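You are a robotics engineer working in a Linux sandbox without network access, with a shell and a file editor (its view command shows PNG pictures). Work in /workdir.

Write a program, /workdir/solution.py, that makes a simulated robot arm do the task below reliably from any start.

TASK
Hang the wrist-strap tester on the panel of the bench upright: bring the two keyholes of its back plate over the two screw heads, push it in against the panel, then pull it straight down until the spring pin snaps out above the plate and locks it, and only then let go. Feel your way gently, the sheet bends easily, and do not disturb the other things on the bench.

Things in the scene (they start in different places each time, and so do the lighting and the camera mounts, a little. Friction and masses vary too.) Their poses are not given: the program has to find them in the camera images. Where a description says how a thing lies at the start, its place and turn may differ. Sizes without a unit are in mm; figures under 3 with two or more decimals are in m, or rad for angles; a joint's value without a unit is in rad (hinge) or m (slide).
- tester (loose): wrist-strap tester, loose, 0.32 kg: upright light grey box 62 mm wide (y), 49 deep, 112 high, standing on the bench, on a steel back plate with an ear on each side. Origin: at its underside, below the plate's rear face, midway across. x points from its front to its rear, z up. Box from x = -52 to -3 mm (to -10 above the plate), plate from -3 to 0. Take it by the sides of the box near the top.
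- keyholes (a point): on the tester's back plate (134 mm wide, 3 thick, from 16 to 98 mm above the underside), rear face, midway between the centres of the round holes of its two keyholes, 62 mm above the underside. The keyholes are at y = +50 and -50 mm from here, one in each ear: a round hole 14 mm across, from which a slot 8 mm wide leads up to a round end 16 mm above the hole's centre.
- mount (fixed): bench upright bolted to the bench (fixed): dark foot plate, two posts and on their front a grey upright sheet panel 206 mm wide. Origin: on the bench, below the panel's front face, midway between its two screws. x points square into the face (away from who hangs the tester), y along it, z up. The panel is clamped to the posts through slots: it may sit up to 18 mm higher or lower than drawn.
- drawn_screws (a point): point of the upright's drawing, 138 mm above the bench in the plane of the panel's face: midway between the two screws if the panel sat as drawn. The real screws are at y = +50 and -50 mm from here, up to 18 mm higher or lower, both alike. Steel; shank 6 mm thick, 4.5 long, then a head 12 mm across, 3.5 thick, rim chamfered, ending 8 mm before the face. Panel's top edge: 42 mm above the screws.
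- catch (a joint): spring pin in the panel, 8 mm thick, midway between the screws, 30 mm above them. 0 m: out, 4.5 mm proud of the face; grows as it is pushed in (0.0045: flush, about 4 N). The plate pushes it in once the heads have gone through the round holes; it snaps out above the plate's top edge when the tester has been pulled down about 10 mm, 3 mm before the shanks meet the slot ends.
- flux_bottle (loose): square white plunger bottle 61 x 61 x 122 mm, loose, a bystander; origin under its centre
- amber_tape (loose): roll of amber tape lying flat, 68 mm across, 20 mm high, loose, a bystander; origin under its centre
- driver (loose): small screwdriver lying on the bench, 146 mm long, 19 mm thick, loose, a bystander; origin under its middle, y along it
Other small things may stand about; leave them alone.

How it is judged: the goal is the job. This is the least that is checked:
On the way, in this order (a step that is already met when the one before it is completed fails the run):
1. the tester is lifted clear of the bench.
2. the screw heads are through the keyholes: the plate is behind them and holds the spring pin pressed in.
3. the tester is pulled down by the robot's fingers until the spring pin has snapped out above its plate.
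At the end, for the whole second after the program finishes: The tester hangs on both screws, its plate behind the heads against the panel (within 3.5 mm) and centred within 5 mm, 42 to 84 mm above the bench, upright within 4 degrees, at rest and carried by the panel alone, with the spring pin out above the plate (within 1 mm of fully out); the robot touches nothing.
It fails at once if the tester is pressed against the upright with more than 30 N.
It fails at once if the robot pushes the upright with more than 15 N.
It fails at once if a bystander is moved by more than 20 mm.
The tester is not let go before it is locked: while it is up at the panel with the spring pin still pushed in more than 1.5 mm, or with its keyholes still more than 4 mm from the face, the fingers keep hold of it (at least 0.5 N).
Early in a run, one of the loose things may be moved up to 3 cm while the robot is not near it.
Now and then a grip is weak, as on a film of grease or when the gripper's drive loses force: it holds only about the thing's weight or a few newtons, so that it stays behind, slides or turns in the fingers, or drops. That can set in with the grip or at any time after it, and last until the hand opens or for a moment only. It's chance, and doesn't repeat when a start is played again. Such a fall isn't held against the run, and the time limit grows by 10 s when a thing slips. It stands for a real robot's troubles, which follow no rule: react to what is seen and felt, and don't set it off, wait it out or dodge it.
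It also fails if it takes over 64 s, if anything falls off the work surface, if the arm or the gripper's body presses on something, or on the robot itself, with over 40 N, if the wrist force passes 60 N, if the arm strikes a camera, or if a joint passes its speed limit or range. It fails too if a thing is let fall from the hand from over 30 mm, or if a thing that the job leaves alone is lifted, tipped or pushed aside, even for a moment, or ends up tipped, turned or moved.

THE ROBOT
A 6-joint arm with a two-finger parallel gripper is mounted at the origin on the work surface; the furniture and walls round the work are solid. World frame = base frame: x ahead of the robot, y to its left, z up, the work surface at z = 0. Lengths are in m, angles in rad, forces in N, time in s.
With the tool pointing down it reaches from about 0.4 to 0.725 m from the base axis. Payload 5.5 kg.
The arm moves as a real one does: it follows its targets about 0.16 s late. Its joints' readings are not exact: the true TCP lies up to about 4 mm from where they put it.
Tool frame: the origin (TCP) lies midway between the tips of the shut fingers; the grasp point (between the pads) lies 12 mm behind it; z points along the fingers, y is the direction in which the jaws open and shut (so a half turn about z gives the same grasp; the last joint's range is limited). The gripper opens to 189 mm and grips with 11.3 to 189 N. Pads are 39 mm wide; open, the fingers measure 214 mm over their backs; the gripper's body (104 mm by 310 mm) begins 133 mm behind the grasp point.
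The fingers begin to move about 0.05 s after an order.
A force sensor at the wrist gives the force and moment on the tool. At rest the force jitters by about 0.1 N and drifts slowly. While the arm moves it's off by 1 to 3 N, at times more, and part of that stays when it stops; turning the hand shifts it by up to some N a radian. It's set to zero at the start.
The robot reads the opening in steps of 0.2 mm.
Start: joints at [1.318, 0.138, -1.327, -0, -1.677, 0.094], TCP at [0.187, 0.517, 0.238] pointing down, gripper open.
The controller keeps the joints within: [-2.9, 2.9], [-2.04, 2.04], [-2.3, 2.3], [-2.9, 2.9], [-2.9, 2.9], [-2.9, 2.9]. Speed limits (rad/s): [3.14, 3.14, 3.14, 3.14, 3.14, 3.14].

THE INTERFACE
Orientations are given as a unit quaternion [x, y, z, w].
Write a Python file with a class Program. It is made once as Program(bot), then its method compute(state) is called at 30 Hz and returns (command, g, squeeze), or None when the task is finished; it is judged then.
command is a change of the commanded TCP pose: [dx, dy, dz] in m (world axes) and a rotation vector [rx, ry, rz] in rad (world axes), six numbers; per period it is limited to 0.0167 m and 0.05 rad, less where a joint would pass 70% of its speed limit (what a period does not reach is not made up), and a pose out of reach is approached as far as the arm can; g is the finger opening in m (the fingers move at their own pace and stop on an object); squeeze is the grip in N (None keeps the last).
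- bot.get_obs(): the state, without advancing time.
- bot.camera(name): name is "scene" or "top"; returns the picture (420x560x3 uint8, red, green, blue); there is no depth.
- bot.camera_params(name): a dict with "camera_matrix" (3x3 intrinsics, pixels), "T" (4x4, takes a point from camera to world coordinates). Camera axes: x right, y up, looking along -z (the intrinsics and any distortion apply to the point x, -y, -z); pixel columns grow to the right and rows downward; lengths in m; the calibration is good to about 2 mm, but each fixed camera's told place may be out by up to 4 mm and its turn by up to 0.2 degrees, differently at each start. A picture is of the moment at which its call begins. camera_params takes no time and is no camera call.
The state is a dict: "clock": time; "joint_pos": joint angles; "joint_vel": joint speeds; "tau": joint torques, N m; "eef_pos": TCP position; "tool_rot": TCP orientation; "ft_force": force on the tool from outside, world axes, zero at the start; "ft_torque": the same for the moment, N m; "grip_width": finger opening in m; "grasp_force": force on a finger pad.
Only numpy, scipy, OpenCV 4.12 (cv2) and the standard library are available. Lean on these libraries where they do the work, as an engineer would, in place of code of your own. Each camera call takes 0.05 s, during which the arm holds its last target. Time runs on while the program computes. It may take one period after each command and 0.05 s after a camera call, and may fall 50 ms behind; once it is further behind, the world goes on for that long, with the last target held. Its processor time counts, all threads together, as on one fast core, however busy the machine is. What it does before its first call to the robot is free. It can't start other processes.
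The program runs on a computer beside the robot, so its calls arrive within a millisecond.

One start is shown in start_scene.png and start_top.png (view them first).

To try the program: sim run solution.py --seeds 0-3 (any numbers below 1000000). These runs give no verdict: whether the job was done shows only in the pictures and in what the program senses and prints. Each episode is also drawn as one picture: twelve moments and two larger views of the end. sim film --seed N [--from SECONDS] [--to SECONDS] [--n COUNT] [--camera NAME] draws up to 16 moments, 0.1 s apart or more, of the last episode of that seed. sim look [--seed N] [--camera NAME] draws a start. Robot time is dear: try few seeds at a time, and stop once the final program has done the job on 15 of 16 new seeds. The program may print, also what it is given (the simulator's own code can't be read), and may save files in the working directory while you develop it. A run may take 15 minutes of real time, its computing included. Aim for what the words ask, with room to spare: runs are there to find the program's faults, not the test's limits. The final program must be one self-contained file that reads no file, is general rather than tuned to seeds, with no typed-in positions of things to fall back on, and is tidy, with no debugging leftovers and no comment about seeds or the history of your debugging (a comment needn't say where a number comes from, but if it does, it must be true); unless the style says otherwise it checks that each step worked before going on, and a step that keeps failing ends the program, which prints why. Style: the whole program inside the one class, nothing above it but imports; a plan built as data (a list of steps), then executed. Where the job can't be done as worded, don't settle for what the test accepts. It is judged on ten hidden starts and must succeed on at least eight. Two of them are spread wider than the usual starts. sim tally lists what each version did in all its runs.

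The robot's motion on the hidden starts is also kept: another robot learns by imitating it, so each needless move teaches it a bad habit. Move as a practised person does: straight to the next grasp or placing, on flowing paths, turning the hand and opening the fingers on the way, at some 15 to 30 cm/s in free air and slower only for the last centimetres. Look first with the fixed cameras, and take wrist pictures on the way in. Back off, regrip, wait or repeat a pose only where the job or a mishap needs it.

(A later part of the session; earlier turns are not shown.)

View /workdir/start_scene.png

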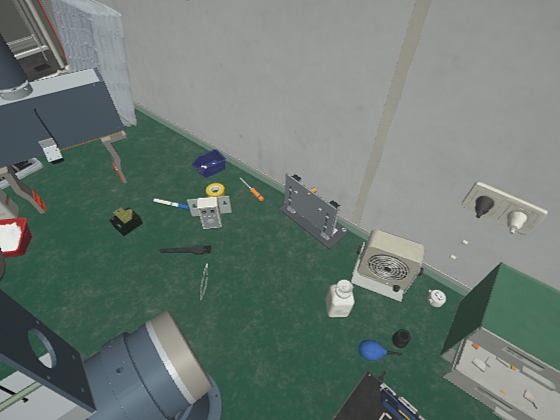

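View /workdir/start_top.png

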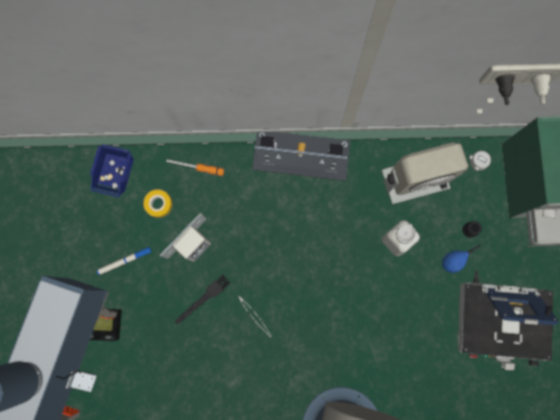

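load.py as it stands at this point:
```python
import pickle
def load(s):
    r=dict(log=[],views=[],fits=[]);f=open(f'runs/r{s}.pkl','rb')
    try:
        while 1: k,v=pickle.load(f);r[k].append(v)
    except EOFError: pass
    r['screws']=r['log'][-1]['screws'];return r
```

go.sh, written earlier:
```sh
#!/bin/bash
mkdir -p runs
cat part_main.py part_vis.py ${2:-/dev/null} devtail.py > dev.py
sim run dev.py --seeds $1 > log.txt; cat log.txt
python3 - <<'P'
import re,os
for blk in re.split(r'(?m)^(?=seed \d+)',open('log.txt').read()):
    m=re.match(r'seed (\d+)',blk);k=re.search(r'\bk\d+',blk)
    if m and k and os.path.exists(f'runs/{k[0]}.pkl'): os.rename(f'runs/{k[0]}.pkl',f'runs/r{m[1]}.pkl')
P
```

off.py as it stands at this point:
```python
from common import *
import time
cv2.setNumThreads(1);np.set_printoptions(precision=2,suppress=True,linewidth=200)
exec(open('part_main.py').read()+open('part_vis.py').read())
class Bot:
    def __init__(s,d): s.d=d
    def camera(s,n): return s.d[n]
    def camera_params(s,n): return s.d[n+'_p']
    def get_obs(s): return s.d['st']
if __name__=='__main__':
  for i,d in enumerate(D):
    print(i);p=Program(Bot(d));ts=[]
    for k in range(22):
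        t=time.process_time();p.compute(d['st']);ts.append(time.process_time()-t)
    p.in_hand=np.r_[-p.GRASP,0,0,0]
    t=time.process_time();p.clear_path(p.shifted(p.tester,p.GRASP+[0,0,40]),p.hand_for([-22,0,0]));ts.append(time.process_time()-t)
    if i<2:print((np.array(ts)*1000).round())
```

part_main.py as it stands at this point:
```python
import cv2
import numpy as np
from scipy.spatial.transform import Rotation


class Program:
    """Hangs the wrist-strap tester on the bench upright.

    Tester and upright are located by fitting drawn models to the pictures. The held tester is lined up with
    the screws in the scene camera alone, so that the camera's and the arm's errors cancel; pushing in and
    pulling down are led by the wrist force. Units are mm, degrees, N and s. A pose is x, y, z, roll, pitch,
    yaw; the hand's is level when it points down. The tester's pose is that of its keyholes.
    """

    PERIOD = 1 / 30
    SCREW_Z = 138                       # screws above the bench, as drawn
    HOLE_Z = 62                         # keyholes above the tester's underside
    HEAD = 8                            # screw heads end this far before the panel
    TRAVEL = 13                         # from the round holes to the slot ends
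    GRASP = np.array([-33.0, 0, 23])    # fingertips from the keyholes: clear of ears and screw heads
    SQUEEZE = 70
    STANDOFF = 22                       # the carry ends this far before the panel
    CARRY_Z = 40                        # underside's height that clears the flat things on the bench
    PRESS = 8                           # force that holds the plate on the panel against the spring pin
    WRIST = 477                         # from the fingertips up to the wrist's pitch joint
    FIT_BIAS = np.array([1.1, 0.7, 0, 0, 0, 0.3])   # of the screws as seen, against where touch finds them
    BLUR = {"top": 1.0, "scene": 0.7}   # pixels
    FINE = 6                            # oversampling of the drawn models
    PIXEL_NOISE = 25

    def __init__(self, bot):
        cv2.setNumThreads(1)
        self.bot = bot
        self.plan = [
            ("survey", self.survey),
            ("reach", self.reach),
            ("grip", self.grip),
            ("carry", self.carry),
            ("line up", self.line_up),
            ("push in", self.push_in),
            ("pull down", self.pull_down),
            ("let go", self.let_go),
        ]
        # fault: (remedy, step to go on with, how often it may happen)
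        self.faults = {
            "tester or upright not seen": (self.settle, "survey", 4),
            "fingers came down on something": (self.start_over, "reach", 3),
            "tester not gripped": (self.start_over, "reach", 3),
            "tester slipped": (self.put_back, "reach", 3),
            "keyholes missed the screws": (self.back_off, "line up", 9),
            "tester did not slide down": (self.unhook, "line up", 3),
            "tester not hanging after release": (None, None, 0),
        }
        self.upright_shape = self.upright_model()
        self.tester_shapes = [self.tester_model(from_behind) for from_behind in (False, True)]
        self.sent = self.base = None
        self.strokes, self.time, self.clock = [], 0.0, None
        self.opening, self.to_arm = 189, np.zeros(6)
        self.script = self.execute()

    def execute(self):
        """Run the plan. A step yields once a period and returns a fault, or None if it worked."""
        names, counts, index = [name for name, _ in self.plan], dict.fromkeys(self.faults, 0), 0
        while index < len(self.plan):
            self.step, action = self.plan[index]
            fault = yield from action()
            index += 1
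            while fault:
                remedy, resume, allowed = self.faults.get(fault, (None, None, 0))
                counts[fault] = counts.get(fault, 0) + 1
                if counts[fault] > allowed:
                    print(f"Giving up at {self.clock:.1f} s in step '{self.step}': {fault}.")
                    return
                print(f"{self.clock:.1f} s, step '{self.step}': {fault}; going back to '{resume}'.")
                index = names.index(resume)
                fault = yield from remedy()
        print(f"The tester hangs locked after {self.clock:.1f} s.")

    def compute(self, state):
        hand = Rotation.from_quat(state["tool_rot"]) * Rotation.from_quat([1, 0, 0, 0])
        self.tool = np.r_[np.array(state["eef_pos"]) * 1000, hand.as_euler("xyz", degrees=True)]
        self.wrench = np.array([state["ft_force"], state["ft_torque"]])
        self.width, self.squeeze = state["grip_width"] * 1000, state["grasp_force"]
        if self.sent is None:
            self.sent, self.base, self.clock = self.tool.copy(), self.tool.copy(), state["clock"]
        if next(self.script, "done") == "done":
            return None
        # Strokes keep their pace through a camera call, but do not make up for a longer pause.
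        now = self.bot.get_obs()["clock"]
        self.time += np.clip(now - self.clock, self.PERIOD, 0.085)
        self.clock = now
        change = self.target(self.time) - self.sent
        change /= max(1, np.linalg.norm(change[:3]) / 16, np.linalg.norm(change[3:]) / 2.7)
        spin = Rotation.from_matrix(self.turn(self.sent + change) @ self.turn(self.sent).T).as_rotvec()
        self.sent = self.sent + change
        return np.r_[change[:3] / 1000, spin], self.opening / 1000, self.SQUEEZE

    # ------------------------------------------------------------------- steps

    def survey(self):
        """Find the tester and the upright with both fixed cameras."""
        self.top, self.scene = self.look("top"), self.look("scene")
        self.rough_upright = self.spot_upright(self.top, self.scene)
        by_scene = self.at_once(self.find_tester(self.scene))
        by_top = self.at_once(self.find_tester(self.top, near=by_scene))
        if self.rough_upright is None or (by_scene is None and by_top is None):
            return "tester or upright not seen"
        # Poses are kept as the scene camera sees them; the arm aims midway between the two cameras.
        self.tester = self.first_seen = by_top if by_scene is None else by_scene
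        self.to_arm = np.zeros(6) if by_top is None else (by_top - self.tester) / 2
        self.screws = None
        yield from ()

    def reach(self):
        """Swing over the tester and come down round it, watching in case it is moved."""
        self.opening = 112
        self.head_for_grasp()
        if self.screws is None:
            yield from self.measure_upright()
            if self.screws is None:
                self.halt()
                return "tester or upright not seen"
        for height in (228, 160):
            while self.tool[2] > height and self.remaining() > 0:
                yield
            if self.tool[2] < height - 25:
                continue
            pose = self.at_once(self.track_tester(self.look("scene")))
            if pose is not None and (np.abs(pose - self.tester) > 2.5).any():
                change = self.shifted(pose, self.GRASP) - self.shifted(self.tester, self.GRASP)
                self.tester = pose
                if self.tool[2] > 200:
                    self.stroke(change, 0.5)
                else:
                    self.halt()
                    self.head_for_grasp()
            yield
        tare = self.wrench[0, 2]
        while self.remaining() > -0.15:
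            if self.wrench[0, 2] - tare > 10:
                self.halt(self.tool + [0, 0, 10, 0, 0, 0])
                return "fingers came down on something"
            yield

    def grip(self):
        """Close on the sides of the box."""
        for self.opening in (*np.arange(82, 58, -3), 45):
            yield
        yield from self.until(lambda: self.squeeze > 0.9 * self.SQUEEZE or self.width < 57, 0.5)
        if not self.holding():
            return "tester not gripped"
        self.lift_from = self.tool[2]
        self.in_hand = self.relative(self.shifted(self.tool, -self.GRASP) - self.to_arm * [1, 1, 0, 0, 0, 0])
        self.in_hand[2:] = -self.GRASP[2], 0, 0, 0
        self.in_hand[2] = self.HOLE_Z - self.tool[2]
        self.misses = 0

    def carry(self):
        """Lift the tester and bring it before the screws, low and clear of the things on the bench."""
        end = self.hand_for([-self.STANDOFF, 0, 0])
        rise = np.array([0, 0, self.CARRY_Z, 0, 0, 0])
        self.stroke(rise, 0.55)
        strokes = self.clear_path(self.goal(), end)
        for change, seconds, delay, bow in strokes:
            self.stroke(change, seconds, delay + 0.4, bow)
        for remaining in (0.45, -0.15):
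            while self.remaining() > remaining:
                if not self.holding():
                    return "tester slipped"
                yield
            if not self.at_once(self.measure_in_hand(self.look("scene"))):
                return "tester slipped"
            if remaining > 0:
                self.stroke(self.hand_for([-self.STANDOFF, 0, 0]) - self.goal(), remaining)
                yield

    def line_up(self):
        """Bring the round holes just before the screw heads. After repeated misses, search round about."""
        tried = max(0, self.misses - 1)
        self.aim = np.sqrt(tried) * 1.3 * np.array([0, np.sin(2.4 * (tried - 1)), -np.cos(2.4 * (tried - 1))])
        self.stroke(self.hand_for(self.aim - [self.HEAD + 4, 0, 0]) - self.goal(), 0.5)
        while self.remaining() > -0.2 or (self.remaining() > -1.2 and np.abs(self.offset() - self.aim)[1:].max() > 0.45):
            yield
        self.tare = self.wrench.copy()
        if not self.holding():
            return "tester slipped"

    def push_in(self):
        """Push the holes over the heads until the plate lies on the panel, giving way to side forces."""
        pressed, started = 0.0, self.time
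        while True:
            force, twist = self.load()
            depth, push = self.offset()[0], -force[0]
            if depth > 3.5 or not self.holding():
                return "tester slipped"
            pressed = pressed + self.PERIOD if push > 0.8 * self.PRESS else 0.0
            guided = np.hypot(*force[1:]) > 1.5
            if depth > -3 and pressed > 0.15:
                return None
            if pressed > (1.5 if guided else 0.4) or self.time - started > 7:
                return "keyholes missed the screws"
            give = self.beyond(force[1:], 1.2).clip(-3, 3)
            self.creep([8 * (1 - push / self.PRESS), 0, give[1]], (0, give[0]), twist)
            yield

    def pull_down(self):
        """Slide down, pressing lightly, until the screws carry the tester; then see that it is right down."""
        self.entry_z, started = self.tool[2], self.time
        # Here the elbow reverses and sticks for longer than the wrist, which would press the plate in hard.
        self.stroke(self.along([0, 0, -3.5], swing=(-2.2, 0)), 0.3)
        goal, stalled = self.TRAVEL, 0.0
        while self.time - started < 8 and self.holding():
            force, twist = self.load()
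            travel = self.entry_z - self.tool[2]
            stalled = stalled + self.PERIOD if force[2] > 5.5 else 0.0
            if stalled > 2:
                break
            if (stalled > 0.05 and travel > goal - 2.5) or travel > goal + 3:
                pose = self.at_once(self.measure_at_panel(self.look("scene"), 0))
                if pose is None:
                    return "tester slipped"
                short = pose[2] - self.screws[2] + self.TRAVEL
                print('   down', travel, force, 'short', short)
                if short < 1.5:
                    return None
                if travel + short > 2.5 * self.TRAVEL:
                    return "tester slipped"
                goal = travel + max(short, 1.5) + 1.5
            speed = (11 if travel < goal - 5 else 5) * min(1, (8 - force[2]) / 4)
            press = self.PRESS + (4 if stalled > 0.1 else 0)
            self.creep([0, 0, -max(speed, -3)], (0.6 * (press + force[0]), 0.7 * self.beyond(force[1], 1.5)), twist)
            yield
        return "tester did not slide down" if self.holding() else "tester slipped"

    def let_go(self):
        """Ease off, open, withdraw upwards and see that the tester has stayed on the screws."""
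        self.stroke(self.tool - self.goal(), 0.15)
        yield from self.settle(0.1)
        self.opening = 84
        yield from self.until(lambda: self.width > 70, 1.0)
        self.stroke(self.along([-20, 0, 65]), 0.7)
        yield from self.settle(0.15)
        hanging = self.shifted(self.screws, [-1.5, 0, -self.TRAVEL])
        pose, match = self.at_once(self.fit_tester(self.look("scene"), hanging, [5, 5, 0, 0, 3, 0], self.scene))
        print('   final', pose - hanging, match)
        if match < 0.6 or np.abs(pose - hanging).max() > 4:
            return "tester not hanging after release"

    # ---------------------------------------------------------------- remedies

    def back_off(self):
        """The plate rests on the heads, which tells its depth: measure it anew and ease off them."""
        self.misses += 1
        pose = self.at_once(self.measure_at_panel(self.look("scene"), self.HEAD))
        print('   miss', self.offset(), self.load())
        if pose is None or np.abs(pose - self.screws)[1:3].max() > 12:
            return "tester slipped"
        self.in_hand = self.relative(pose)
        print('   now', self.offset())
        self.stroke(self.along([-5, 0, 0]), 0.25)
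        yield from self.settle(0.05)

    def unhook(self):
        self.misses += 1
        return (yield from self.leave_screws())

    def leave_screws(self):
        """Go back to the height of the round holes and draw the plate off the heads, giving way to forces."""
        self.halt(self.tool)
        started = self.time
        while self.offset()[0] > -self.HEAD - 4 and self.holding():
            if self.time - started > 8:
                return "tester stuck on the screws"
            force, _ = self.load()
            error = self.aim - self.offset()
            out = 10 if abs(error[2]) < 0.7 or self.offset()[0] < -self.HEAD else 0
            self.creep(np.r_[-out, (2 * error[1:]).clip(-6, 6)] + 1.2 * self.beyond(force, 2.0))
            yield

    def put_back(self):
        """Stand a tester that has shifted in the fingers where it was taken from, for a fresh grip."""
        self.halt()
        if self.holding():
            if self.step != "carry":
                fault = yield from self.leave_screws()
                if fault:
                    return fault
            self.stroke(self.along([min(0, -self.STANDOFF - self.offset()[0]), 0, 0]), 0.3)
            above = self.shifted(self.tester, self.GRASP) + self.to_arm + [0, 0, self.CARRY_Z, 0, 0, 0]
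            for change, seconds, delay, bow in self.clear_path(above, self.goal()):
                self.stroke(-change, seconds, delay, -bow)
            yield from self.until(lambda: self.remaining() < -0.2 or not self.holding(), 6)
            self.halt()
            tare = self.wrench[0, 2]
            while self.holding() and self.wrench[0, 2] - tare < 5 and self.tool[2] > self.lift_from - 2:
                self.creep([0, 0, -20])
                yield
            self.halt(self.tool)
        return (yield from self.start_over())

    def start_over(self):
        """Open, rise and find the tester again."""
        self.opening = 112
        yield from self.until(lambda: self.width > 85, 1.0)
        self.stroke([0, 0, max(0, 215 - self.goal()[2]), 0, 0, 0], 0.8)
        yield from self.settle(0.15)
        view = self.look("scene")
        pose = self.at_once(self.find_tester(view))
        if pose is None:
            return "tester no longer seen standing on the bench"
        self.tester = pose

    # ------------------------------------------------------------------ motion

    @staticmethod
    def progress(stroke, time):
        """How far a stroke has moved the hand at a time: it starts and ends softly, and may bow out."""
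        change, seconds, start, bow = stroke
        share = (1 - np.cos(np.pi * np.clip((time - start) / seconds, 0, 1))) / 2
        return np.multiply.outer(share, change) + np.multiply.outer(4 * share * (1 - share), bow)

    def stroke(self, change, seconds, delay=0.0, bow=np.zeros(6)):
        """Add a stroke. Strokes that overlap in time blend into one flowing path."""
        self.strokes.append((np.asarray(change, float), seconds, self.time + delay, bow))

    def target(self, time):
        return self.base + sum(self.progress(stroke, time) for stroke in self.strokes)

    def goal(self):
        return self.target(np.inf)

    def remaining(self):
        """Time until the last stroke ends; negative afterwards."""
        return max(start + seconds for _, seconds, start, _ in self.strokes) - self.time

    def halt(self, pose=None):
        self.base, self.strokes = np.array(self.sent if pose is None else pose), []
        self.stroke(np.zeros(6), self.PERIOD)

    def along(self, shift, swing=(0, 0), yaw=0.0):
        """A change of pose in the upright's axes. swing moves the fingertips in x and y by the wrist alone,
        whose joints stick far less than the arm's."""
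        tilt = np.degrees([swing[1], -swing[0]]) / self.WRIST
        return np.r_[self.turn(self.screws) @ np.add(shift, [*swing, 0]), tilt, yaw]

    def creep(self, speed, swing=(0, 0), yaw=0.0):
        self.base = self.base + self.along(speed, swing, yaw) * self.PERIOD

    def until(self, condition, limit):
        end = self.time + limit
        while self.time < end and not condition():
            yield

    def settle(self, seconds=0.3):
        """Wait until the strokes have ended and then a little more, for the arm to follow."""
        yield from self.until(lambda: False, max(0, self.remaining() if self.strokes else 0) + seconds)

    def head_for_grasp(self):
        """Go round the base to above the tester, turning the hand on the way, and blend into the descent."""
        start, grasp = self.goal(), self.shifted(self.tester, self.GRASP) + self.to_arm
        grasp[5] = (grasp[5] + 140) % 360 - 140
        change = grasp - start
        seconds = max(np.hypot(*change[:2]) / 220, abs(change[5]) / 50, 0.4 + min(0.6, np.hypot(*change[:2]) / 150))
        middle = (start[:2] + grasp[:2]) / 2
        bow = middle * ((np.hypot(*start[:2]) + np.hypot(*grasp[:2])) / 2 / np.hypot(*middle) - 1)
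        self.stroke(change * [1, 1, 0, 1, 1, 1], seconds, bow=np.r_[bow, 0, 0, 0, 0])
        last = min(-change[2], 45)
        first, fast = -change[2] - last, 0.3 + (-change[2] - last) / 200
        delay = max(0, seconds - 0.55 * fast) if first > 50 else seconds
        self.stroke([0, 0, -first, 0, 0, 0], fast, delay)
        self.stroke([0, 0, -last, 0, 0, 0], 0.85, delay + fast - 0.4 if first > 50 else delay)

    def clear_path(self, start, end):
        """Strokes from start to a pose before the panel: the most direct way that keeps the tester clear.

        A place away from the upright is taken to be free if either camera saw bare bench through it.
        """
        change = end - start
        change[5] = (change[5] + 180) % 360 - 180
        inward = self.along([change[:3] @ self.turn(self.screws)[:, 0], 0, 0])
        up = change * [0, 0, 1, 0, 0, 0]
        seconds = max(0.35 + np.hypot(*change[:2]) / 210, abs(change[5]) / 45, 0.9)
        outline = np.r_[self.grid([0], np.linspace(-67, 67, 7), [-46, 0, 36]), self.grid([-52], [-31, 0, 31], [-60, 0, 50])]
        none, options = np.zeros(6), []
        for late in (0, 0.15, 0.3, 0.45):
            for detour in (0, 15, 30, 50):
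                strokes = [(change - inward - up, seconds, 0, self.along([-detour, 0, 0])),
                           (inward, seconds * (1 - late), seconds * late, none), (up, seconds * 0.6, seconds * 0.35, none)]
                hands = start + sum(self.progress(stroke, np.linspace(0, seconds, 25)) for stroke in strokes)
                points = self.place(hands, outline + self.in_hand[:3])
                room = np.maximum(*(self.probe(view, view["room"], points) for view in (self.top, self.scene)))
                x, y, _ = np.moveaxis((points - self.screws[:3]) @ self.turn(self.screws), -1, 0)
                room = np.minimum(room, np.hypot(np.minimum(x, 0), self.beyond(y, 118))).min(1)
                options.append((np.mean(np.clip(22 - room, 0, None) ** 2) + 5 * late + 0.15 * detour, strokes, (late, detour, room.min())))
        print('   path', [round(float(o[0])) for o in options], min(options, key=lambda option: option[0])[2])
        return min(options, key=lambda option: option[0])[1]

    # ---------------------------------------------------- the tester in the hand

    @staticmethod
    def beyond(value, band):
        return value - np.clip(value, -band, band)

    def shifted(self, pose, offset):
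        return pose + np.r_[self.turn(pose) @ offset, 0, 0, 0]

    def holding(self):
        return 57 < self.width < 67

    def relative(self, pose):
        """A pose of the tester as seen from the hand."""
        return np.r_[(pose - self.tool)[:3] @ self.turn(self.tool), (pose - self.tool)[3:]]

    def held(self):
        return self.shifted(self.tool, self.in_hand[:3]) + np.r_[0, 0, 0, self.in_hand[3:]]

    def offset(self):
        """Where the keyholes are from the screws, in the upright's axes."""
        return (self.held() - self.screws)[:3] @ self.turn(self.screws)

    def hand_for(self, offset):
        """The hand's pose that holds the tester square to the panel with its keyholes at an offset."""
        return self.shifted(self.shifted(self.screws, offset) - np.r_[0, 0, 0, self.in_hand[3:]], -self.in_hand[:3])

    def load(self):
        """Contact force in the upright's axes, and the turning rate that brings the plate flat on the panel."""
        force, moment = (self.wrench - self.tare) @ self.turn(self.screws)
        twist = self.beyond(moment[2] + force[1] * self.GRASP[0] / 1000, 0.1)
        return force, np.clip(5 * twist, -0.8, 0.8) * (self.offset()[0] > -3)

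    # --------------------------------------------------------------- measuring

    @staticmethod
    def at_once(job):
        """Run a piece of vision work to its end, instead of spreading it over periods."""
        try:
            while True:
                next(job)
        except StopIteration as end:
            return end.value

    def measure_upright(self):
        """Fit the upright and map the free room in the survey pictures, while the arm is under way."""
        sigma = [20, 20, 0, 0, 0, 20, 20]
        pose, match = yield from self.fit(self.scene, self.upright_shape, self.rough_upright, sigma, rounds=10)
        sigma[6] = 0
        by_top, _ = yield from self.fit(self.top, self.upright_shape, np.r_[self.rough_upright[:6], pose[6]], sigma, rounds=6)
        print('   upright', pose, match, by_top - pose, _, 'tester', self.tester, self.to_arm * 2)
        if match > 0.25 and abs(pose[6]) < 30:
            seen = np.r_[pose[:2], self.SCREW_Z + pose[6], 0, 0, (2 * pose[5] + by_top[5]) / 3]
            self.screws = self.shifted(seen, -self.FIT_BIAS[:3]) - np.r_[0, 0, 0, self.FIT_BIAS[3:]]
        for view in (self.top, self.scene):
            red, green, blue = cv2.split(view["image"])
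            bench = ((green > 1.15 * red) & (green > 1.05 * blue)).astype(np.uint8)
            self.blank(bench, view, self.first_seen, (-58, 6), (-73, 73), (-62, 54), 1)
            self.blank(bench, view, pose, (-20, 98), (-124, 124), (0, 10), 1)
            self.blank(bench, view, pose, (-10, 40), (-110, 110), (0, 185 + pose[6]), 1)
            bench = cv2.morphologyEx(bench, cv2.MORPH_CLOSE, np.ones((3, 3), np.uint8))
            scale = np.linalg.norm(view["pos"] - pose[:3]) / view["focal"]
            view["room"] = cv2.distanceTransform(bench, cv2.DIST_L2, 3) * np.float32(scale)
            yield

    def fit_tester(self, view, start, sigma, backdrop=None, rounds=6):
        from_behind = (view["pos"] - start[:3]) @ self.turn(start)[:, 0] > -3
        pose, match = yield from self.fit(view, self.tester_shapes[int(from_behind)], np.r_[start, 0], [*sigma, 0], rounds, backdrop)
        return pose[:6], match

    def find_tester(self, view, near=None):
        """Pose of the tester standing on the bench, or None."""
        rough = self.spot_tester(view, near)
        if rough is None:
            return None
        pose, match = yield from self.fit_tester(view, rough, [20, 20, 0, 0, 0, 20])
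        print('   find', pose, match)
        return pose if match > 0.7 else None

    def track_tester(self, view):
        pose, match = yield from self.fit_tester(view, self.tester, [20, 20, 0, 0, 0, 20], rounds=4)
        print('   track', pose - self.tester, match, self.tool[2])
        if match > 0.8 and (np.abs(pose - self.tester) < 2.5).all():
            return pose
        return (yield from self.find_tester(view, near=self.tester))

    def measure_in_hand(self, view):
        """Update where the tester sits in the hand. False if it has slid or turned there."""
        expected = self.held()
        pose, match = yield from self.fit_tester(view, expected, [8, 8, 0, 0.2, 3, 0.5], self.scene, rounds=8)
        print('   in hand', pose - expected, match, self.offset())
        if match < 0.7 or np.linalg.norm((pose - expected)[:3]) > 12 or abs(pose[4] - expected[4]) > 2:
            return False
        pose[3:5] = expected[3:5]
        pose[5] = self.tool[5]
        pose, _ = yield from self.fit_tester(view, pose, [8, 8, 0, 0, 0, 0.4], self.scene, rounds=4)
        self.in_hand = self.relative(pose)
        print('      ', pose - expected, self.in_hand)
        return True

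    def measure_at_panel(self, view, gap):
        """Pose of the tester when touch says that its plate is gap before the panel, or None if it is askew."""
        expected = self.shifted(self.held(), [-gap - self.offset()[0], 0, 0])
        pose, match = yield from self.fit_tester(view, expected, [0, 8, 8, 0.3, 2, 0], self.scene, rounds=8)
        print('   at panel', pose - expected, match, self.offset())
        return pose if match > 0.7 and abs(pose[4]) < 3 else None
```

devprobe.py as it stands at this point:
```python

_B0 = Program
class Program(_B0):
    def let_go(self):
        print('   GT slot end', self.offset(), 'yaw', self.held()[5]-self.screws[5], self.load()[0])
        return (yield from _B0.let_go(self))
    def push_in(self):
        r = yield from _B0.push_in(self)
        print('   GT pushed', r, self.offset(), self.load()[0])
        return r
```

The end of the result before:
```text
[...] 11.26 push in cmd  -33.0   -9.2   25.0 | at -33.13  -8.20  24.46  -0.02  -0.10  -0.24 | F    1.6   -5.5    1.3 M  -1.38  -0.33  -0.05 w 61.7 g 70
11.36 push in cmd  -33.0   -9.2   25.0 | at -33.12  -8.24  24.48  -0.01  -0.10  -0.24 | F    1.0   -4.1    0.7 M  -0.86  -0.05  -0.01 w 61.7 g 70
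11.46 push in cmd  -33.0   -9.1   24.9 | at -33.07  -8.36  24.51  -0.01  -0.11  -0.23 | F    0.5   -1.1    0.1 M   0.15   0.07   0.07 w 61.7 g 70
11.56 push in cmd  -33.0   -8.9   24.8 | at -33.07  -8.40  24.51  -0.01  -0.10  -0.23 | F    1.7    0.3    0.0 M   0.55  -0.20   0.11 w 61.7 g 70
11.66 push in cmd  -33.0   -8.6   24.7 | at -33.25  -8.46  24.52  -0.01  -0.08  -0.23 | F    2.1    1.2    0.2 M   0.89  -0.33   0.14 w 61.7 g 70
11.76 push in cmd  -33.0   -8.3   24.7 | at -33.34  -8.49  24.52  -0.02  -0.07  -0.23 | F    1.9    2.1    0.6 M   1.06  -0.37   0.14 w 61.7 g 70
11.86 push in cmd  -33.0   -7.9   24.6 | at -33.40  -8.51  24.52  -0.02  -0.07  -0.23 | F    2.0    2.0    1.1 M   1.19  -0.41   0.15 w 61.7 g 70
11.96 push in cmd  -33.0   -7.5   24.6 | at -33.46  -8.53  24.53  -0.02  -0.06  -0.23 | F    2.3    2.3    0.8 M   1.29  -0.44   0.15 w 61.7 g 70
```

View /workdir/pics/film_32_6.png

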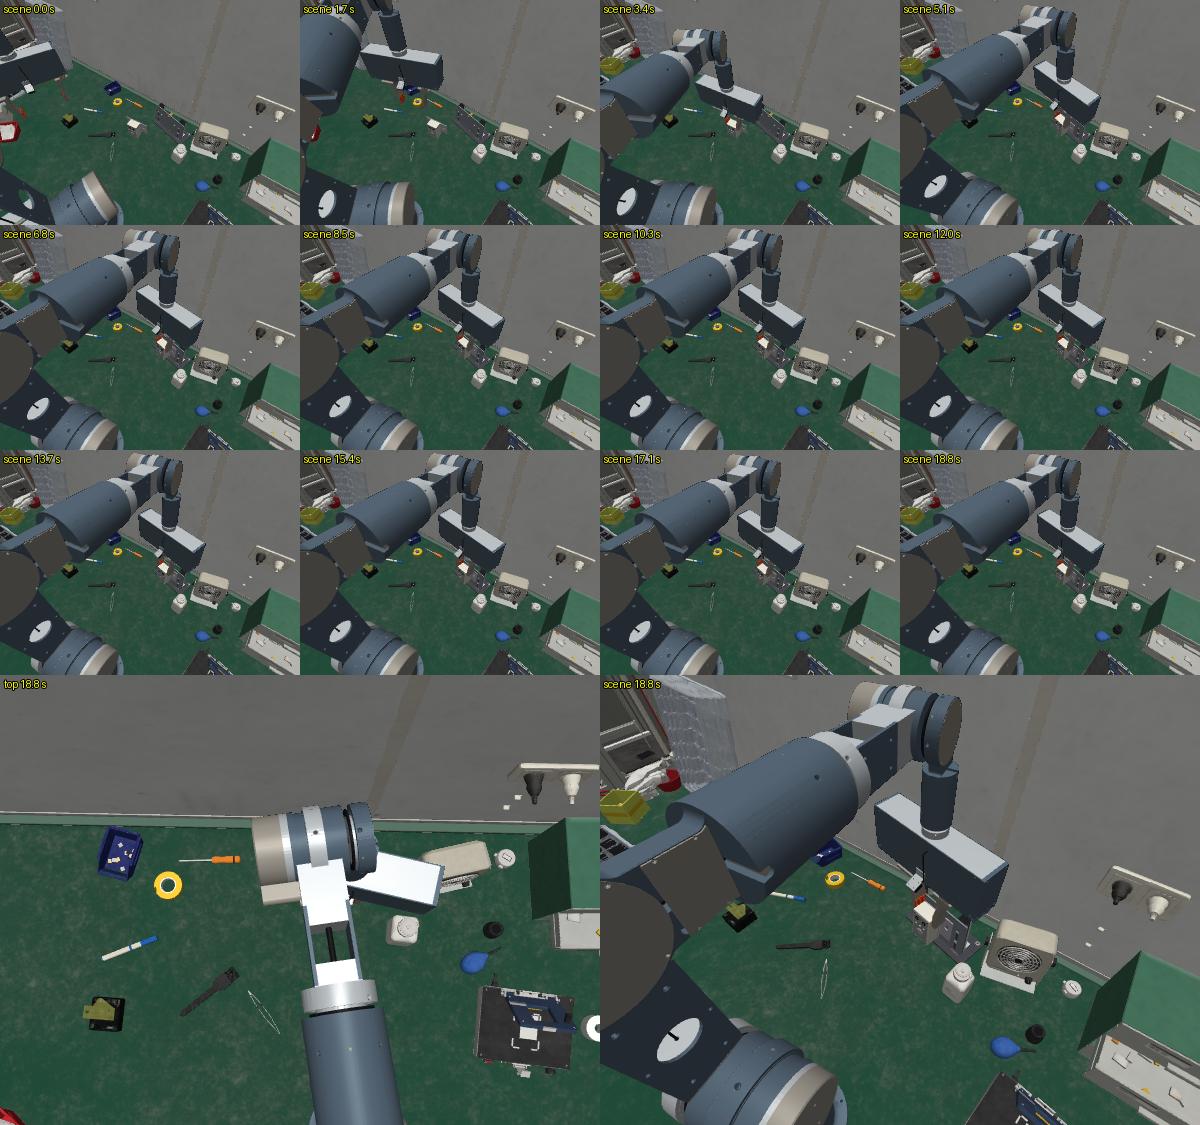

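```bash
cd /workdir; cat > gs.py <<'E'
import sys;from load import load
for s in sys.argv[1:]:
    last=0;o=[]
    for l in load(s)['log']:
        if abs(l['grasp_force']-last)>4: o.append('%.2f %s g%.0f z%.0f'%(l['clock'],l['step'][:4],l['grasp_force'],l['tool'][2]));last=l['grasp_force']
    print(s,' | '.join(o))
E
python3 gs.py 2 4 6; sim film --seed 7 --from 2.9 --to 3.4 --n 6 --camera scene
```

View /workdir/pics/part_2_7.png

```text
2 3.14 carr g70 z85 | 3.31 carr g30 z85 | 3.34 carr g12 z85 | 3.64 carr g2 z111 | 6.69 carr g70 z86 | 13.38 let  g0 z149
4 4.40 carr g70 z86 | 4.60 carr g64 z86 | 15.80 push g0 z86 | 18.72 carr g70 z85 | 36.00 let  g0 z143
6 3.46 carr g70 z86 | 5.69 line g59 z147 | 5.72 line g43 z147 | 5.96 line g39 z147 | 9.76 push g69 z148
picture: /workdir/pics/part_2_7.png
```

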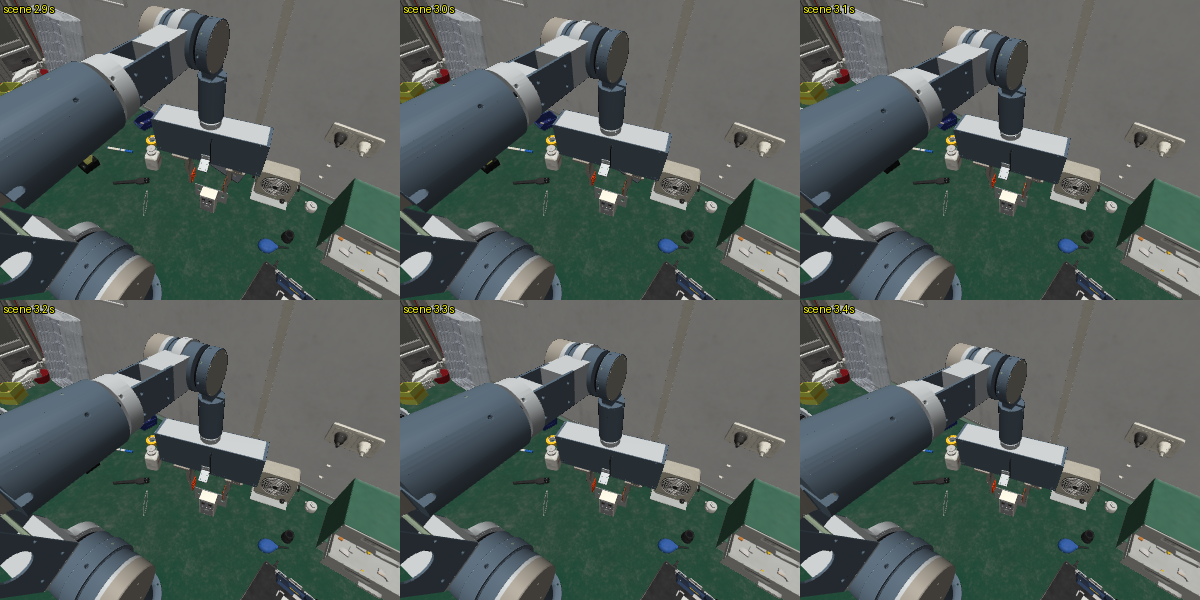

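```bash
cd /workdir; python3 - <<'E'
s=open('part_main.py').read()
def rep(a,b,new):
    global s
    i=s.index(a);j=s.index(b,i);s=s[:i]+new+s[j:]
rep('        self.faults = {','        self.upright_shape','''        self.faults = {
            "tester or upright not seen": (self.settle, "survey", 4),
            "tester lost from view": (self.start_over, "reach", 3),
            "fingers came down on something": (self.start_over, "reach", 3),
            "grip failed": (self.put_down, "reach", 5),
            "keyholes missed the screws": (self.back_off, "line up", 9),
            "tester did not slide down": (self.unhook, "line up", 3),
        }
''')
s=s.replace('"tester slipped"','"grip failed"')
rep('    def reach(self)','    def carry(self)','''    def reach(self):
        """Swing over the tester and come down round it, watching in case it is moved."""
        self.opening = 112
        self.head_for_grasp()
        if self.screws is None:
            yield from self.measure_upright()
            if self.screws is None:
                self.halt()
                return "tester or upright not seen"
        for height in (228, 160, 124):
            if self.tool[2] < height:
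                continue
            yield from self.until(lambda: self.tool[2] < height, self.remaining())
            pose = self.at_once(self.track_tester(self.look("scene")))
            if pose is None and height < 200:
                self.halt(self.tool)
                return "tester lost from view"
            if pose is not None and (np.abs(pose - self.tester) > 2.5).any():
                change = self.shifted(pose, self.GRASP) - self.shifted(self.tester, self.GRASP)
                self.tester = pose
                if height > 200:
                    self.stroke(change, 0.5)
                else:
                    self.halt(self.tool)
                    self.head_for_grasp()
            yield
        tare = self.wrench[0, 2]
        while self.remaining() > 0:
            if self.wrench[0, 2] - tare > 8:
                self.halt(self.tool + [0, 0, 15, 0, 0, 0])
                return "fingers came down on something"
            yield

    def grip(self):
        """Close on the sides of the box, slowly over the last millimetres so as not to knock it."""
        for self.opening in (*np.arange(85, 58, -3), 45):
            yield
        yield from self.until(lambda: self.firm() or self.width < 57, 0.5)
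        self.lift_from, self.misses = self.tool[2], 0
        self.in_hand = self.relative(self.shifted(self.tool, -self.GRASP) - self.to_arm)
        self.in_hand[2:] = self.HOLE_Z - self.tool[2], 0, 0, 0
        if not self.firm():
            return "grip failed"

''')
s=s.replace('''                if not self.holding():
                    return "grip failed"
                yield
            if not self.at''','''                if not self.firm():
                    return "grip failed"
                yield
            if not self.at''')
rep('        while self.remaining() > -0.2 or','    def let_go','''        while self.remaining() > -0.2 or (self.remaining() > -1.2 and np.abs(self.offset() - self.aim)[1:].max() > 0.45):
            if not self.firm():
                return "grip failed"
            yield
        self.tare = self.wrench.copy()

    def push_in(self):
        """Push the holes over the heads until the plate lies on the panel, giving way to side forces.

        Once the heads are in the holes the tester may not be let go, so a weak grip pushes on: if it slides,
        the fingers come up against the ears and push there.
        """
        pressed, weak, end = 0.0, False, self.time + 10
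        while self.time < end:
            force, twist = self.load()
            depth, push = self.offset()[0], -force[0]
            weak = weak or not self.firm()
            if not self.holding() or depth > 18 or (weak and depth < -self.HEAD - 0.5):
                return "grip failed"
            pressed = pressed + self.PERIOD if push > 0.8 * self.PRESS else 0.0
            if depth > -3 and pressed > 0.15:
                if not weak and depth < 2:
                    return None
                pose = self.at_once(self.measure_at_panel(self.look("scene"), 0))
                if pose is None or abs(self.relative(pose)[1] - self.in_hand[1]) > 3:
                    return "grip failed"
                self.in_hand = self.relative(pose)
                if abs(pose[4]) < 2:
                    return None
                self.stroke(self.hand_for(self.offset() - [1, 0, 0]) - self.tool, 0.6)
                yield from self.settle(0.2)
                pressed = 0.0
            if pressed > (1.5 if np.hypot(*force[1:]) > 2 else 0.4):
                break
            give = self.beyond(force[1:], 1.2).clip(-3, 3) * [1, not weak]
            self.creep([8 * (1 - push / self.PRESS), 0, give[1]], (0, give[0]), twist)
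            yield
        return "grip failed" if weak else "keyholes missed the screws"

    def pull_down(self):
        """Slide down, pressing lightly, until the screws carry the tester; then see that it is right down."""
        start, end = self.tool[2], self.time + 9
        # Here the elbow reverses and sticks for longer than the wrist, which would press the plate in hard.
        self.stroke(self.along([0, 0, -3.5], swing=(-2.2, 0)), 0.3)
        goal, stalled = self.TRAVEL + self.offset()[2], 0.0
        while self.time < end and self.holding():
            force, twist = self.load()
            travel = start - self.tool[2]
            stalled = stalled + self.PERIOD if force[2] > 5.5 else 0.0
            if (stalled > 0.05 and travel > goal - 1.5) or stalled > 2 or travel > goal + 2:
                pose = self.at_once(self.measure_at_panel(self.look("scene"), 0))
                if pose is None:
                    break
                short = pose[2] - self.screws[2] + self.TRAVEL
                print('   down', travel, force, 'short', short)
                if short < 2:
                    return None
                if stalled > 2 or travel + short > 2.5 * self.TRAVEL:
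                    break
                goal = travel + short
            speed = (11 if travel < goal - 5 else 5) * np.clip((8 - force[2]) / 4, -0.5, 1)
            press = self.PRESS + (4 if stalled > 0.1 else 0)
            self.creep([0, 0, -speed], (0.6 * (press + force[0]), 0.7 * self.beyond(force[1], 1.5)), twist)
            yield
        return "tester did not slide down" if self.firm() else "grip failed"

''')
s=s.replace("self.opening = 84","self.opening = 78").replace("self.width > 70, 1.0","self.width > 68, 1.0").replace("[-1.5, 0, -self.TRAVEL]","[-0.5, 0, -self.TRAVEL]")
rep('    def back_off','    # ------------------------------------------------------------------ motion','''    def back_off(self):
        """The plate rests on the heads, which tells its depth: measure it anew and ease off them."""
        self.misses += 1
        pose = self.at_once(self.measure_at_panel(self.look("scene"), self.HEAD))
        print('   miss', self.offset(), self.load())
        if pose is None or abs(pose[4]) > 2 or np.abs(pose - self.screws)[:3].max() > 16:
            return "grip failed"
        self.in_hand = self.relative(pose)
        self.stroke(self.along([-5, 0, 0]), 0.25)
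        yield from self.settle(0.05)

    def unhook(self):
        """Go back to the height of the round holes and draw the plate off the heads, giving way to forces."""
        self.misses += 1
        self.halt(self.tool)
        if self.offset()[0] > -3:
            pose = self.at_once(self.measure_at_panel(self.look("scene"), 0))
            if pose is not None:
                self.in_hand = self.relative(pose)
        started = self.time
        while self.offset()[0] > -self.HEAD - 4 and self.holding():
            hooked = max(0, self.time - started - 2.5)
            if hooked > 8:
                return "tester stuck on the screws"
            force, _ = self.load()
            error = [0, 0, min(hooked, 3) * np.sin(1.5 * hooked)] - self.offset()
            out = 10 if abs(error[2]) < 1 or hooked or self.offset()[0] < -self.HEAD else 0
            give = self.beyond(force, 2.5)
            self.creep([2 * give[0] - out, 0, np.clip(2.5 * error[2], -7, 7) + give[2]], (0, 0.5 * give[1] + error[1]))
            yield

    def put_down(self):
        """Stand the tester on the nearest bare piece of bench, for a fresh grip."""
        self.halt(self.tool)
        if self.holding() and self.step in ("push in", "pull down"):
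            fault = yield from self.unhook()
            if fault:
                return fault
        if self.holding() and self.tool[2] > self.lift_from + 25:
            change = self.bare_place() - self.goal()
            self.stroke(change, 0.4 + np.linalg.norm(change[:3]) / 170)
            yield from self.until(lambda: self.remaining() < -0.1 or not self.holding(), 5)
            self.halt()
        tare = self.wrench[0, 2]
        while self.holding() and self.wrench[0, 2] - tare < 4.5 and self.tool[2] > self.lift_from + 1:
            self.creep([0, 0, -25])
            yield
        self.halt(self.tool)
        self.tester = self.held() * [1, 1, 0, 0, 0, 1] + [0, 0, self.HOLE_Z, 0, 0, 0]
        return (yield from self.start_over())

    def start_over(self):
        """Open and find the tester again; rise first unless it stands squarely between the fingers."""
        self.opening = 112
        yield from self.until(lambda: self.width > 100, 1.0)
        pose = self.at_once(self.track_tester(self.look("scene")))
        if pose is None or (np.abs(self.relative(self.shifted(pose, self.GRASP) + self.to_arm))[[0, 1, 5]] > [7, 12, 8]).any():
            self.stroke([0, 0, max(0, 205 - self.goal()[2]), 0, 0, 0], 0.8)
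            yield from self.settle(0.1)
            pose = self.at_once(self.find_tester(self.look("scene")))
        if pose is None:
            return "tester no longer seen standing on the bench"
        self.tester = pose

''')
rep('        last = min(-change[2], 45)','    def clear_path','''        slow = min(-change[2], 42)
        fast = -change[2] - slow
        drop = 0.3 + fast / 220
        delay = max(0, seconds - 0.5 * drop) if fast > 60 else 0.8 * seconds
        self.stroke([0, 0, -fast, 0, 0, 0], drop, delay)
        self.stroke([0, 0, -slow, 0, 0, 0], 0.2 + abs(slow) / 44, delay + drop - 0.3)

    def room(self, hands, points):
        """For each pose of the hand, how far points of the held tester are from the things on the bench.

        A place away from the upright is taken to be free if either camera saw bare bench through it.
        """
        points = self.place(hands, points + self.in_hand[:3])
        room = np.maximum(*(self.probe(view, view["room"], points) for view in (self.top, self.scene)))
        x, y, _ = np.moveaxis((points - self.screws[:3]) @ self.turn(self.screws), -1, 0)
        return np.minimum(room, np.hypot(np.minimum(x, 0), self.beyond(y, 118))).min(1)

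    def bare_place(self):
        """The hand's pose above the first clear spot on the way back to where the tester was taken."""
        here, home = self.goal(), self.shifted(self.tester, self.GRASP) + self.to_arm
        here[2:5] = home[2:5] = self.lift_from, 0, 0
        hands = np.linspace(here, home, 30)
        clear = self.room(hands, self.OUTLINE) > 35
        clear[-1] = True
        return hands[clear.argmax()] + [0, 0, min(self.CARRY_Z, self.tool[2] - self.lift_from), 0, 0, 0]

''')
rep('        """Strokes from start to a pose','        change = end - start','''        """Strokes from start to a pose before the panel: the most direct way that keeps the tester clear."""
''')
rep('        outline = np.r_[self.grid([0]','        none, options','')
rep('                points = self.place(hands, outline','                options.append','''                room = self.room(hands, self.OUTLINE)
''')
s=s.replace('''    SQUEEZE = 70
''','''    OUTLINE = np.array([(0, y, z) for y in (-67, -34, 0, 34, 67) for z in (-46, 0, 36)]
                       + [(-52, y, z) for y in (-31, 0, 31) for z in (-62, 0, 50)])
    SQUEEZE = 70
''')
s=s.replace('''    def relative(self''','''    def firm(self):
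        return self.holding() and self.squeeze > 0.93 * self.SQUEEZE

    def relative(self''')
s=s.replace("if match > 0.8 and (np.abs(pose - self.tester) < 2.5).all():","if match > 0.88:")
s=s[:s.index('    def measure_at_panel')]+'''    def measure_at_panel(self, view, gap):
        """Pose of the tester when touch says that its plate is gap before the panel, or None if it is not there."""
        expected = self.shifted(self.held(), [-gap - self.offset()[0], 0, 0])
        pose, match = yield from self.fit_tester(view, expected, [0, 8, 8, 0, 4, 0], self.scene, rounds=10)
        print('   at panel', pose - expected, match, self.offset())
        if abs(pose[4]) < 2:
            pose[4] = 0
            pose, match = yield from self.fit_tester(view, pose, [0, 8, 8, 0, 0, 0], self.scene, rounds=4)
            print('           ', pose - expected, match)
        return pose if match > 0.8 and abs(pose[4]) < 12 else None

'''
open('part_main.py','w').write(s)
E
./go.sh 6-11 devprobe.py | grep -v '   find\|path\|upright\|drawn'
```

```text
seed 6: ran (12.38 s, 0.1 s of it while the program computed)
  peaks (forces smoothed over 0.04 s; joint_speed as a share of its limit): {'wrist_N': 14.62, 'joint_speed': 0.21}
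  printed:
    k3123258
       track [-0.02  0.03  0.    0.    0.    0.01] 0.9962879937916294 224.88996065714437
       track [ 0.    0.04  0.    0.    0.   -0.02] 0.9967774821339549 154.72148155468415
       track [-0.    0.07  0.    0.    0.   -0.  ] 0.9970261121604322 122.03195355426809
       in hand [-0.87  4.93  0.   -0.01  0.04  0.38] 0.9775007630594599 [-78.09  68.41 -16.83]
           [-0.85  5.04  0.    0.    0.    0.39] [ 34.04   7.09 -23.47   0.     0.     0.39]
       in hand [-0.35  0.83 -0.   -0.04 -0.3  -0.04] 0.973436230681419 [-22.45   1.12   0.85]
           [-0.6   0.65 -0.    0.    0.   -0.08] [ 33.31   7.59 -23.47   0.     0.     0.31]
       GT pushed None [-0.59 -0.19  0.15] [-8.56  1.06  1.51]
       at panel [ 0.07  0.32  0.17  0.   -0.51  0.  ] 0.9693707529362219 [ -0.59  -0.36 -12.3 ]
                [ 0.1   0.45 -0.51  0.   -0.14  0.  ] 0.9695143486475063
       down 12.407405393920186 [-10.31  -0.23   8.12] short 0.1834816563253412
       GT slot end [ -0.59  -0.36 -12.3 ] yaw -0.10065555511983426 [-10.31  -0.23   8.12]
       final [-0.13  0.55  0.    0.   -1.43  0.  ] 0.9901672848826442
    The tester hangs locked after 11.0 s.
seed 7: ran (14.43 s, 0.15 s of it while the program computed)
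  peaks (forces smoothed over 0.04 s; joint_speed as a share of its limit): {'wrist_N': 13.99, 'joint_speed': 0.24}
  printed:
    k3305436
       track [-0.02  0.04  0.    0.    0.    0.  ] 0.9944291238013645 227.68877257818286
       track [-2.59 -2.65  0.    0.    0.   -0.16] 0.4706270627074428 157.87734003466093
       track [-0.07  0.13  0.    0.    0.    0.22] 0.9950010663753512 123.99109890904482
       in hand [-0.56  1.91  0.   -0.04 -0.66 -0.03] 0.9809811941016651 [-96.52 -47.5  -18.53]
           [-1.13  1.69  0.    0.    0.    0.11] [ 31.86   1.65 -23.48   0.     0.     0.11]
       in hand [ 0.24  0.58  0.    0.05 -0.88 -0.08] 0.9509177072078635 [-22.67  -1.23   0.9 ]
           [-0.71  0.23 -0.    0.    0.   -0.04] [ 31.13   1.79 -23.48   0.     0.     0.07]
       GT pushed None [0.06 0.21 0.17] [-8.17  0.17  1.41]
       at panel [-0.01 -0.09  1.64  0.   -1.15  0.  ] 0.9324657780352121 [ -0.     0.07 -13.13]
                [ 0.01  0.06  0.32  0.   -0.15  0.  ] 0.9323792088862612
       down 13.254052554434821 [-10.06  -0.29   7.88] short 0.19200264374445908
       GT slot end [ -0.     0.07 -13.13] yaw 0.057937163234122124 [-10.06  -0.29   7.88]
       final [ 0.21  0.68  0.    0.   -1.9   0.  ] 0.9844537654898907
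    The tester hangs locked after 13.1 s.
seed 8: ran (13.52 s)
  peaks (forces smoothed over 0.04 s; joint_speed as a share of its limit): {'wrist_N': 14.2, 'joint_speed': 0.2}
  printed:
    k3038409
       track [ 6.27 -1.9   0.    0.    0.   -1.8 ] 0.7145355198838748 227.70134528793176
       track [0.   0.01 0.   0.   0.   0.06] 0.9909835907900664 159.5534686787943
       track [-0.07  0.04  0.    0.    0.    0.09] 0.9906446403899923 123.35587384864401
       in hand [ 1.44  1.77 -0.   -0.02 -0.91 -0.05] 0.9518543215641511 [-59.3   77.57 -13.9 ]
           [ 0.7   1.55 -0.    0.    0.    0.26] [ 34.79   0.18 -23.46   0.     0.     0.26]
       in hand [ 1.19 -0.22  0.    0.03 -0.72 -0.11] 0.9359836634426505 [-22.78   1.12   0.38]
           [ 0.53 -0.65  0.    0.    0.   -0.21] [ 35.41  -0.38 -23.46   0.     0.     0.05]
       GT pushed None [-0.48 -0.19  0.19] [-8.19  0.76  1.46]
       at panel [ 0.01  0.09  0.94  0.   -0.86  0.  ] 0.9286655893959539 [ -0.25  -0.08 -12.83]
                [ 0.05  0.31  0.1   0.   -0.1   0.  ] 0.9291194627779548
       down 12.992321854327514 [-9.98 -0.1   8.64] short 0.26979204430364234
       GT slot end [ -0.25  -0.08 -12.83] yaw 0.3648948541015731 [-9.98 -0.1   8.64]
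       final [ 0.39  0.5   0.    0.   -2.04  0.  ] 0.9799525733982791
    The tester hangs locked after 12.1 s.
seed 9: ran (14.48 s, 0.13 s of it while the program computed)
  peaks (forces smoothed over 0.04 s; joint_speed as a share of its limit): {'wrist_N': 13.81, 'joint_speed': 0.36}
  printed:
    k2991138
       track [-0.2   1.29  0.    0.    0.    1.19] 0.4255670268693226 226.86201111338033
       track [-0.   -0.03  0.    0.    0.    0.06] 0.9932164084622296 158.12235379756885
       track [-0.05 -0.16  0.    0.    0.   -0.04] 0.9936924483987516 122.76150043853308
       in hand [-3.08  2.24 -0.01  0.04 -0.69  0.19] 0.9578913086197566 [-67.19 -71.54 -21.93]
           [-3.75  1.98 -0.01  0.    0.    0.27] [ 26.67   3.68 -23.5    0.     0.     0.27]
       in hand [-0.02  1.37  0.   -0.05 -0.41 -0.44] 0.9532052404264247 [-22.96  -0.28   1.53]
           [-0.45  1.21  0.    0.    0.   -0.39] [ 25.96   4.76 -23.5    0.     0.    -0.11]
       GT pushed None [-0.77 -0.04  0.19] [-9.02  1.49  1.51]
       at panel [ 0.02  0.1   0.38  0.   -0.52  0.  ] 0.9517440462589046 [ -0.36  -0.12 -12.68]
                [ 0.07  0.28 -0.33  0.   -0.04  0.  ] 0.9527696546650036
       down 12.878375894420117 [-10.01  -0.49   9.18] short -0.010506908677967886
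       GT slot end [ -0.36  -0.12 -12.68] yaw -0.39350428075932165 [-10.01  -0.49   9.18]
       final [-0.13  0.77  0.    0.   -1.5   0.  ] 0.9789686970682112
    The tester hangs locked after 13.1 s.
seed 10: ran (16.4 s, 0.08 s of it while the program computed)
  peaks (forces smoothed over 0.04 s; joint_speed as a share of its limit): {'wrist_N': 14.21, 'joint_speed': 0.49}
  printed:
    k3173490
       track [0.02 0.04 0.   0.   0.   0.01] 0.9727233952950297 226.98439639152687
       track [-0.03  0.06  0.    0.    0.    0.04] 0.9734293473630411 157.39941066841183
       track [-0.73 -2.37  0.    0.    0.    0.06] 0.42491896754362046 122.86681842217995
    3.5 s, step 'reach': tester lost from view; going back to 'reach'.
       track [-0.69 -2.41  0.    0.    0.    0.02] 0.4231015844922206 122.86681842217995
       track [-0.01  0.02  0.    0.    0.   -0.02] 0.9660027633520452 157.6909708891142
       track [-0.04  0.03  0.    0.    0.   -0.1 ] 0.9629664943613634 122.7206814429714
       in hand [-2.69  3.86 -0.   -0.01 -0.25  0.38] 0.942613129850423 [-55.49 -68.6  -26.09]
           [-2.84  3.64 -0.01  0.    0.    0.25] [ 32.19   4.1  -23.46   0.     0.     0.25]
       in hand [-1.71  2.49 -0.    0.03 -0.36 -0.22] 0.9311262523181117 [-22.09  -0.96   1.91]
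           [-2.19  2.22 -0.    0.    0.   -0.37] [ 29.67   5.95 -23.46   0.     0.    -0.12]
       GT pushed None [-1.1  -0.07  0.16] [-8.47  0.88  1.48]
       at panel [ 0.12  0.71 -0.6   0.   -0.17  0.  ] 0.9264464348142928 [ -0.8   -0.26 -12.81]
                [ 0.12  0.72 -0.63  0.   -0.09  0.  ] 0.9268482792742456
       down 12.954837685002246 [-9.97 -0.28  9.26] short -0.4339441110112574
       GT slot end [ -0.8   -0.26 -12.81] yaw -0.3218748510379328 [-9.97 -0.28  9.26]
       final [-0.72  0.58  0.    0.   -1.18  0.  ] 0.9839297120081305
    The tester hangs locked after 15.0 s.
seed 11: ran (13.74 s, 0.06 s of it while the program computed)
  peaks (forces smoothed over 0.04 s; joint_speed as a share of its limit): {'wrist_N': 13.38, 'joint_speed': 0.24}
  printed:
    k3068975
       track [ 0.06 -0.06  0.    0.    0.   -0.02] 0.9931615331709726 226.86755745096738
       track [-0.03 -0.05  0.    0.    0.    0.11] 0.9910340537061642 157.14829795710898
       track [ 0.12 -0.11  0.    0.    0.    0.1 ] 0.9920427799922159 123.03331853500525
       in hand [-0.78  2.94 -0.   -0.07  0.15 -0.03] 0.9607845595184211 [-66.18  70.25 -15.98]
           [-0.68  3.04  0.    0.    0.   -0.01] [ 32.54   2.63 -23.45   0.     0.    -0.01]
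       in hand [ 1.78 -0.51  0.01 -0.15  0.18  0.22] 0.9317719162548208 [-22.23   0.81   1.56]
           [ 1.94 -0.69  0.01  0.    0.    0.05] [ 34.42   1.81 -23.45   0.     0.     0.04]
       GT pushed None [ 0.34 -0.15  0.23] [-8.25 -0.11  1.26]
       at panel [ 0.01 -0.08  0.27  0.    0.12  0.  ] 0.9267448561940445 [  0.38  -0.28 -13.38]
                [ 0.01 -0.15  0.49  0.   -0.13  0.  ] 0.9259982839081948
       down 13.565570739368951 [-9.92 -0.1   7.47] short 0.11325301827304202
       GT slot end [  0.38  -0.28 -13.38] yaw -0.11806831751518443 [-9.92 -0.1   7.47]
       final [-0.93 -0.31  0.    0.   -0.68  0.  ] 0.9869867776771728
    The tester hangs locked after 12.4 s.
6 run
```

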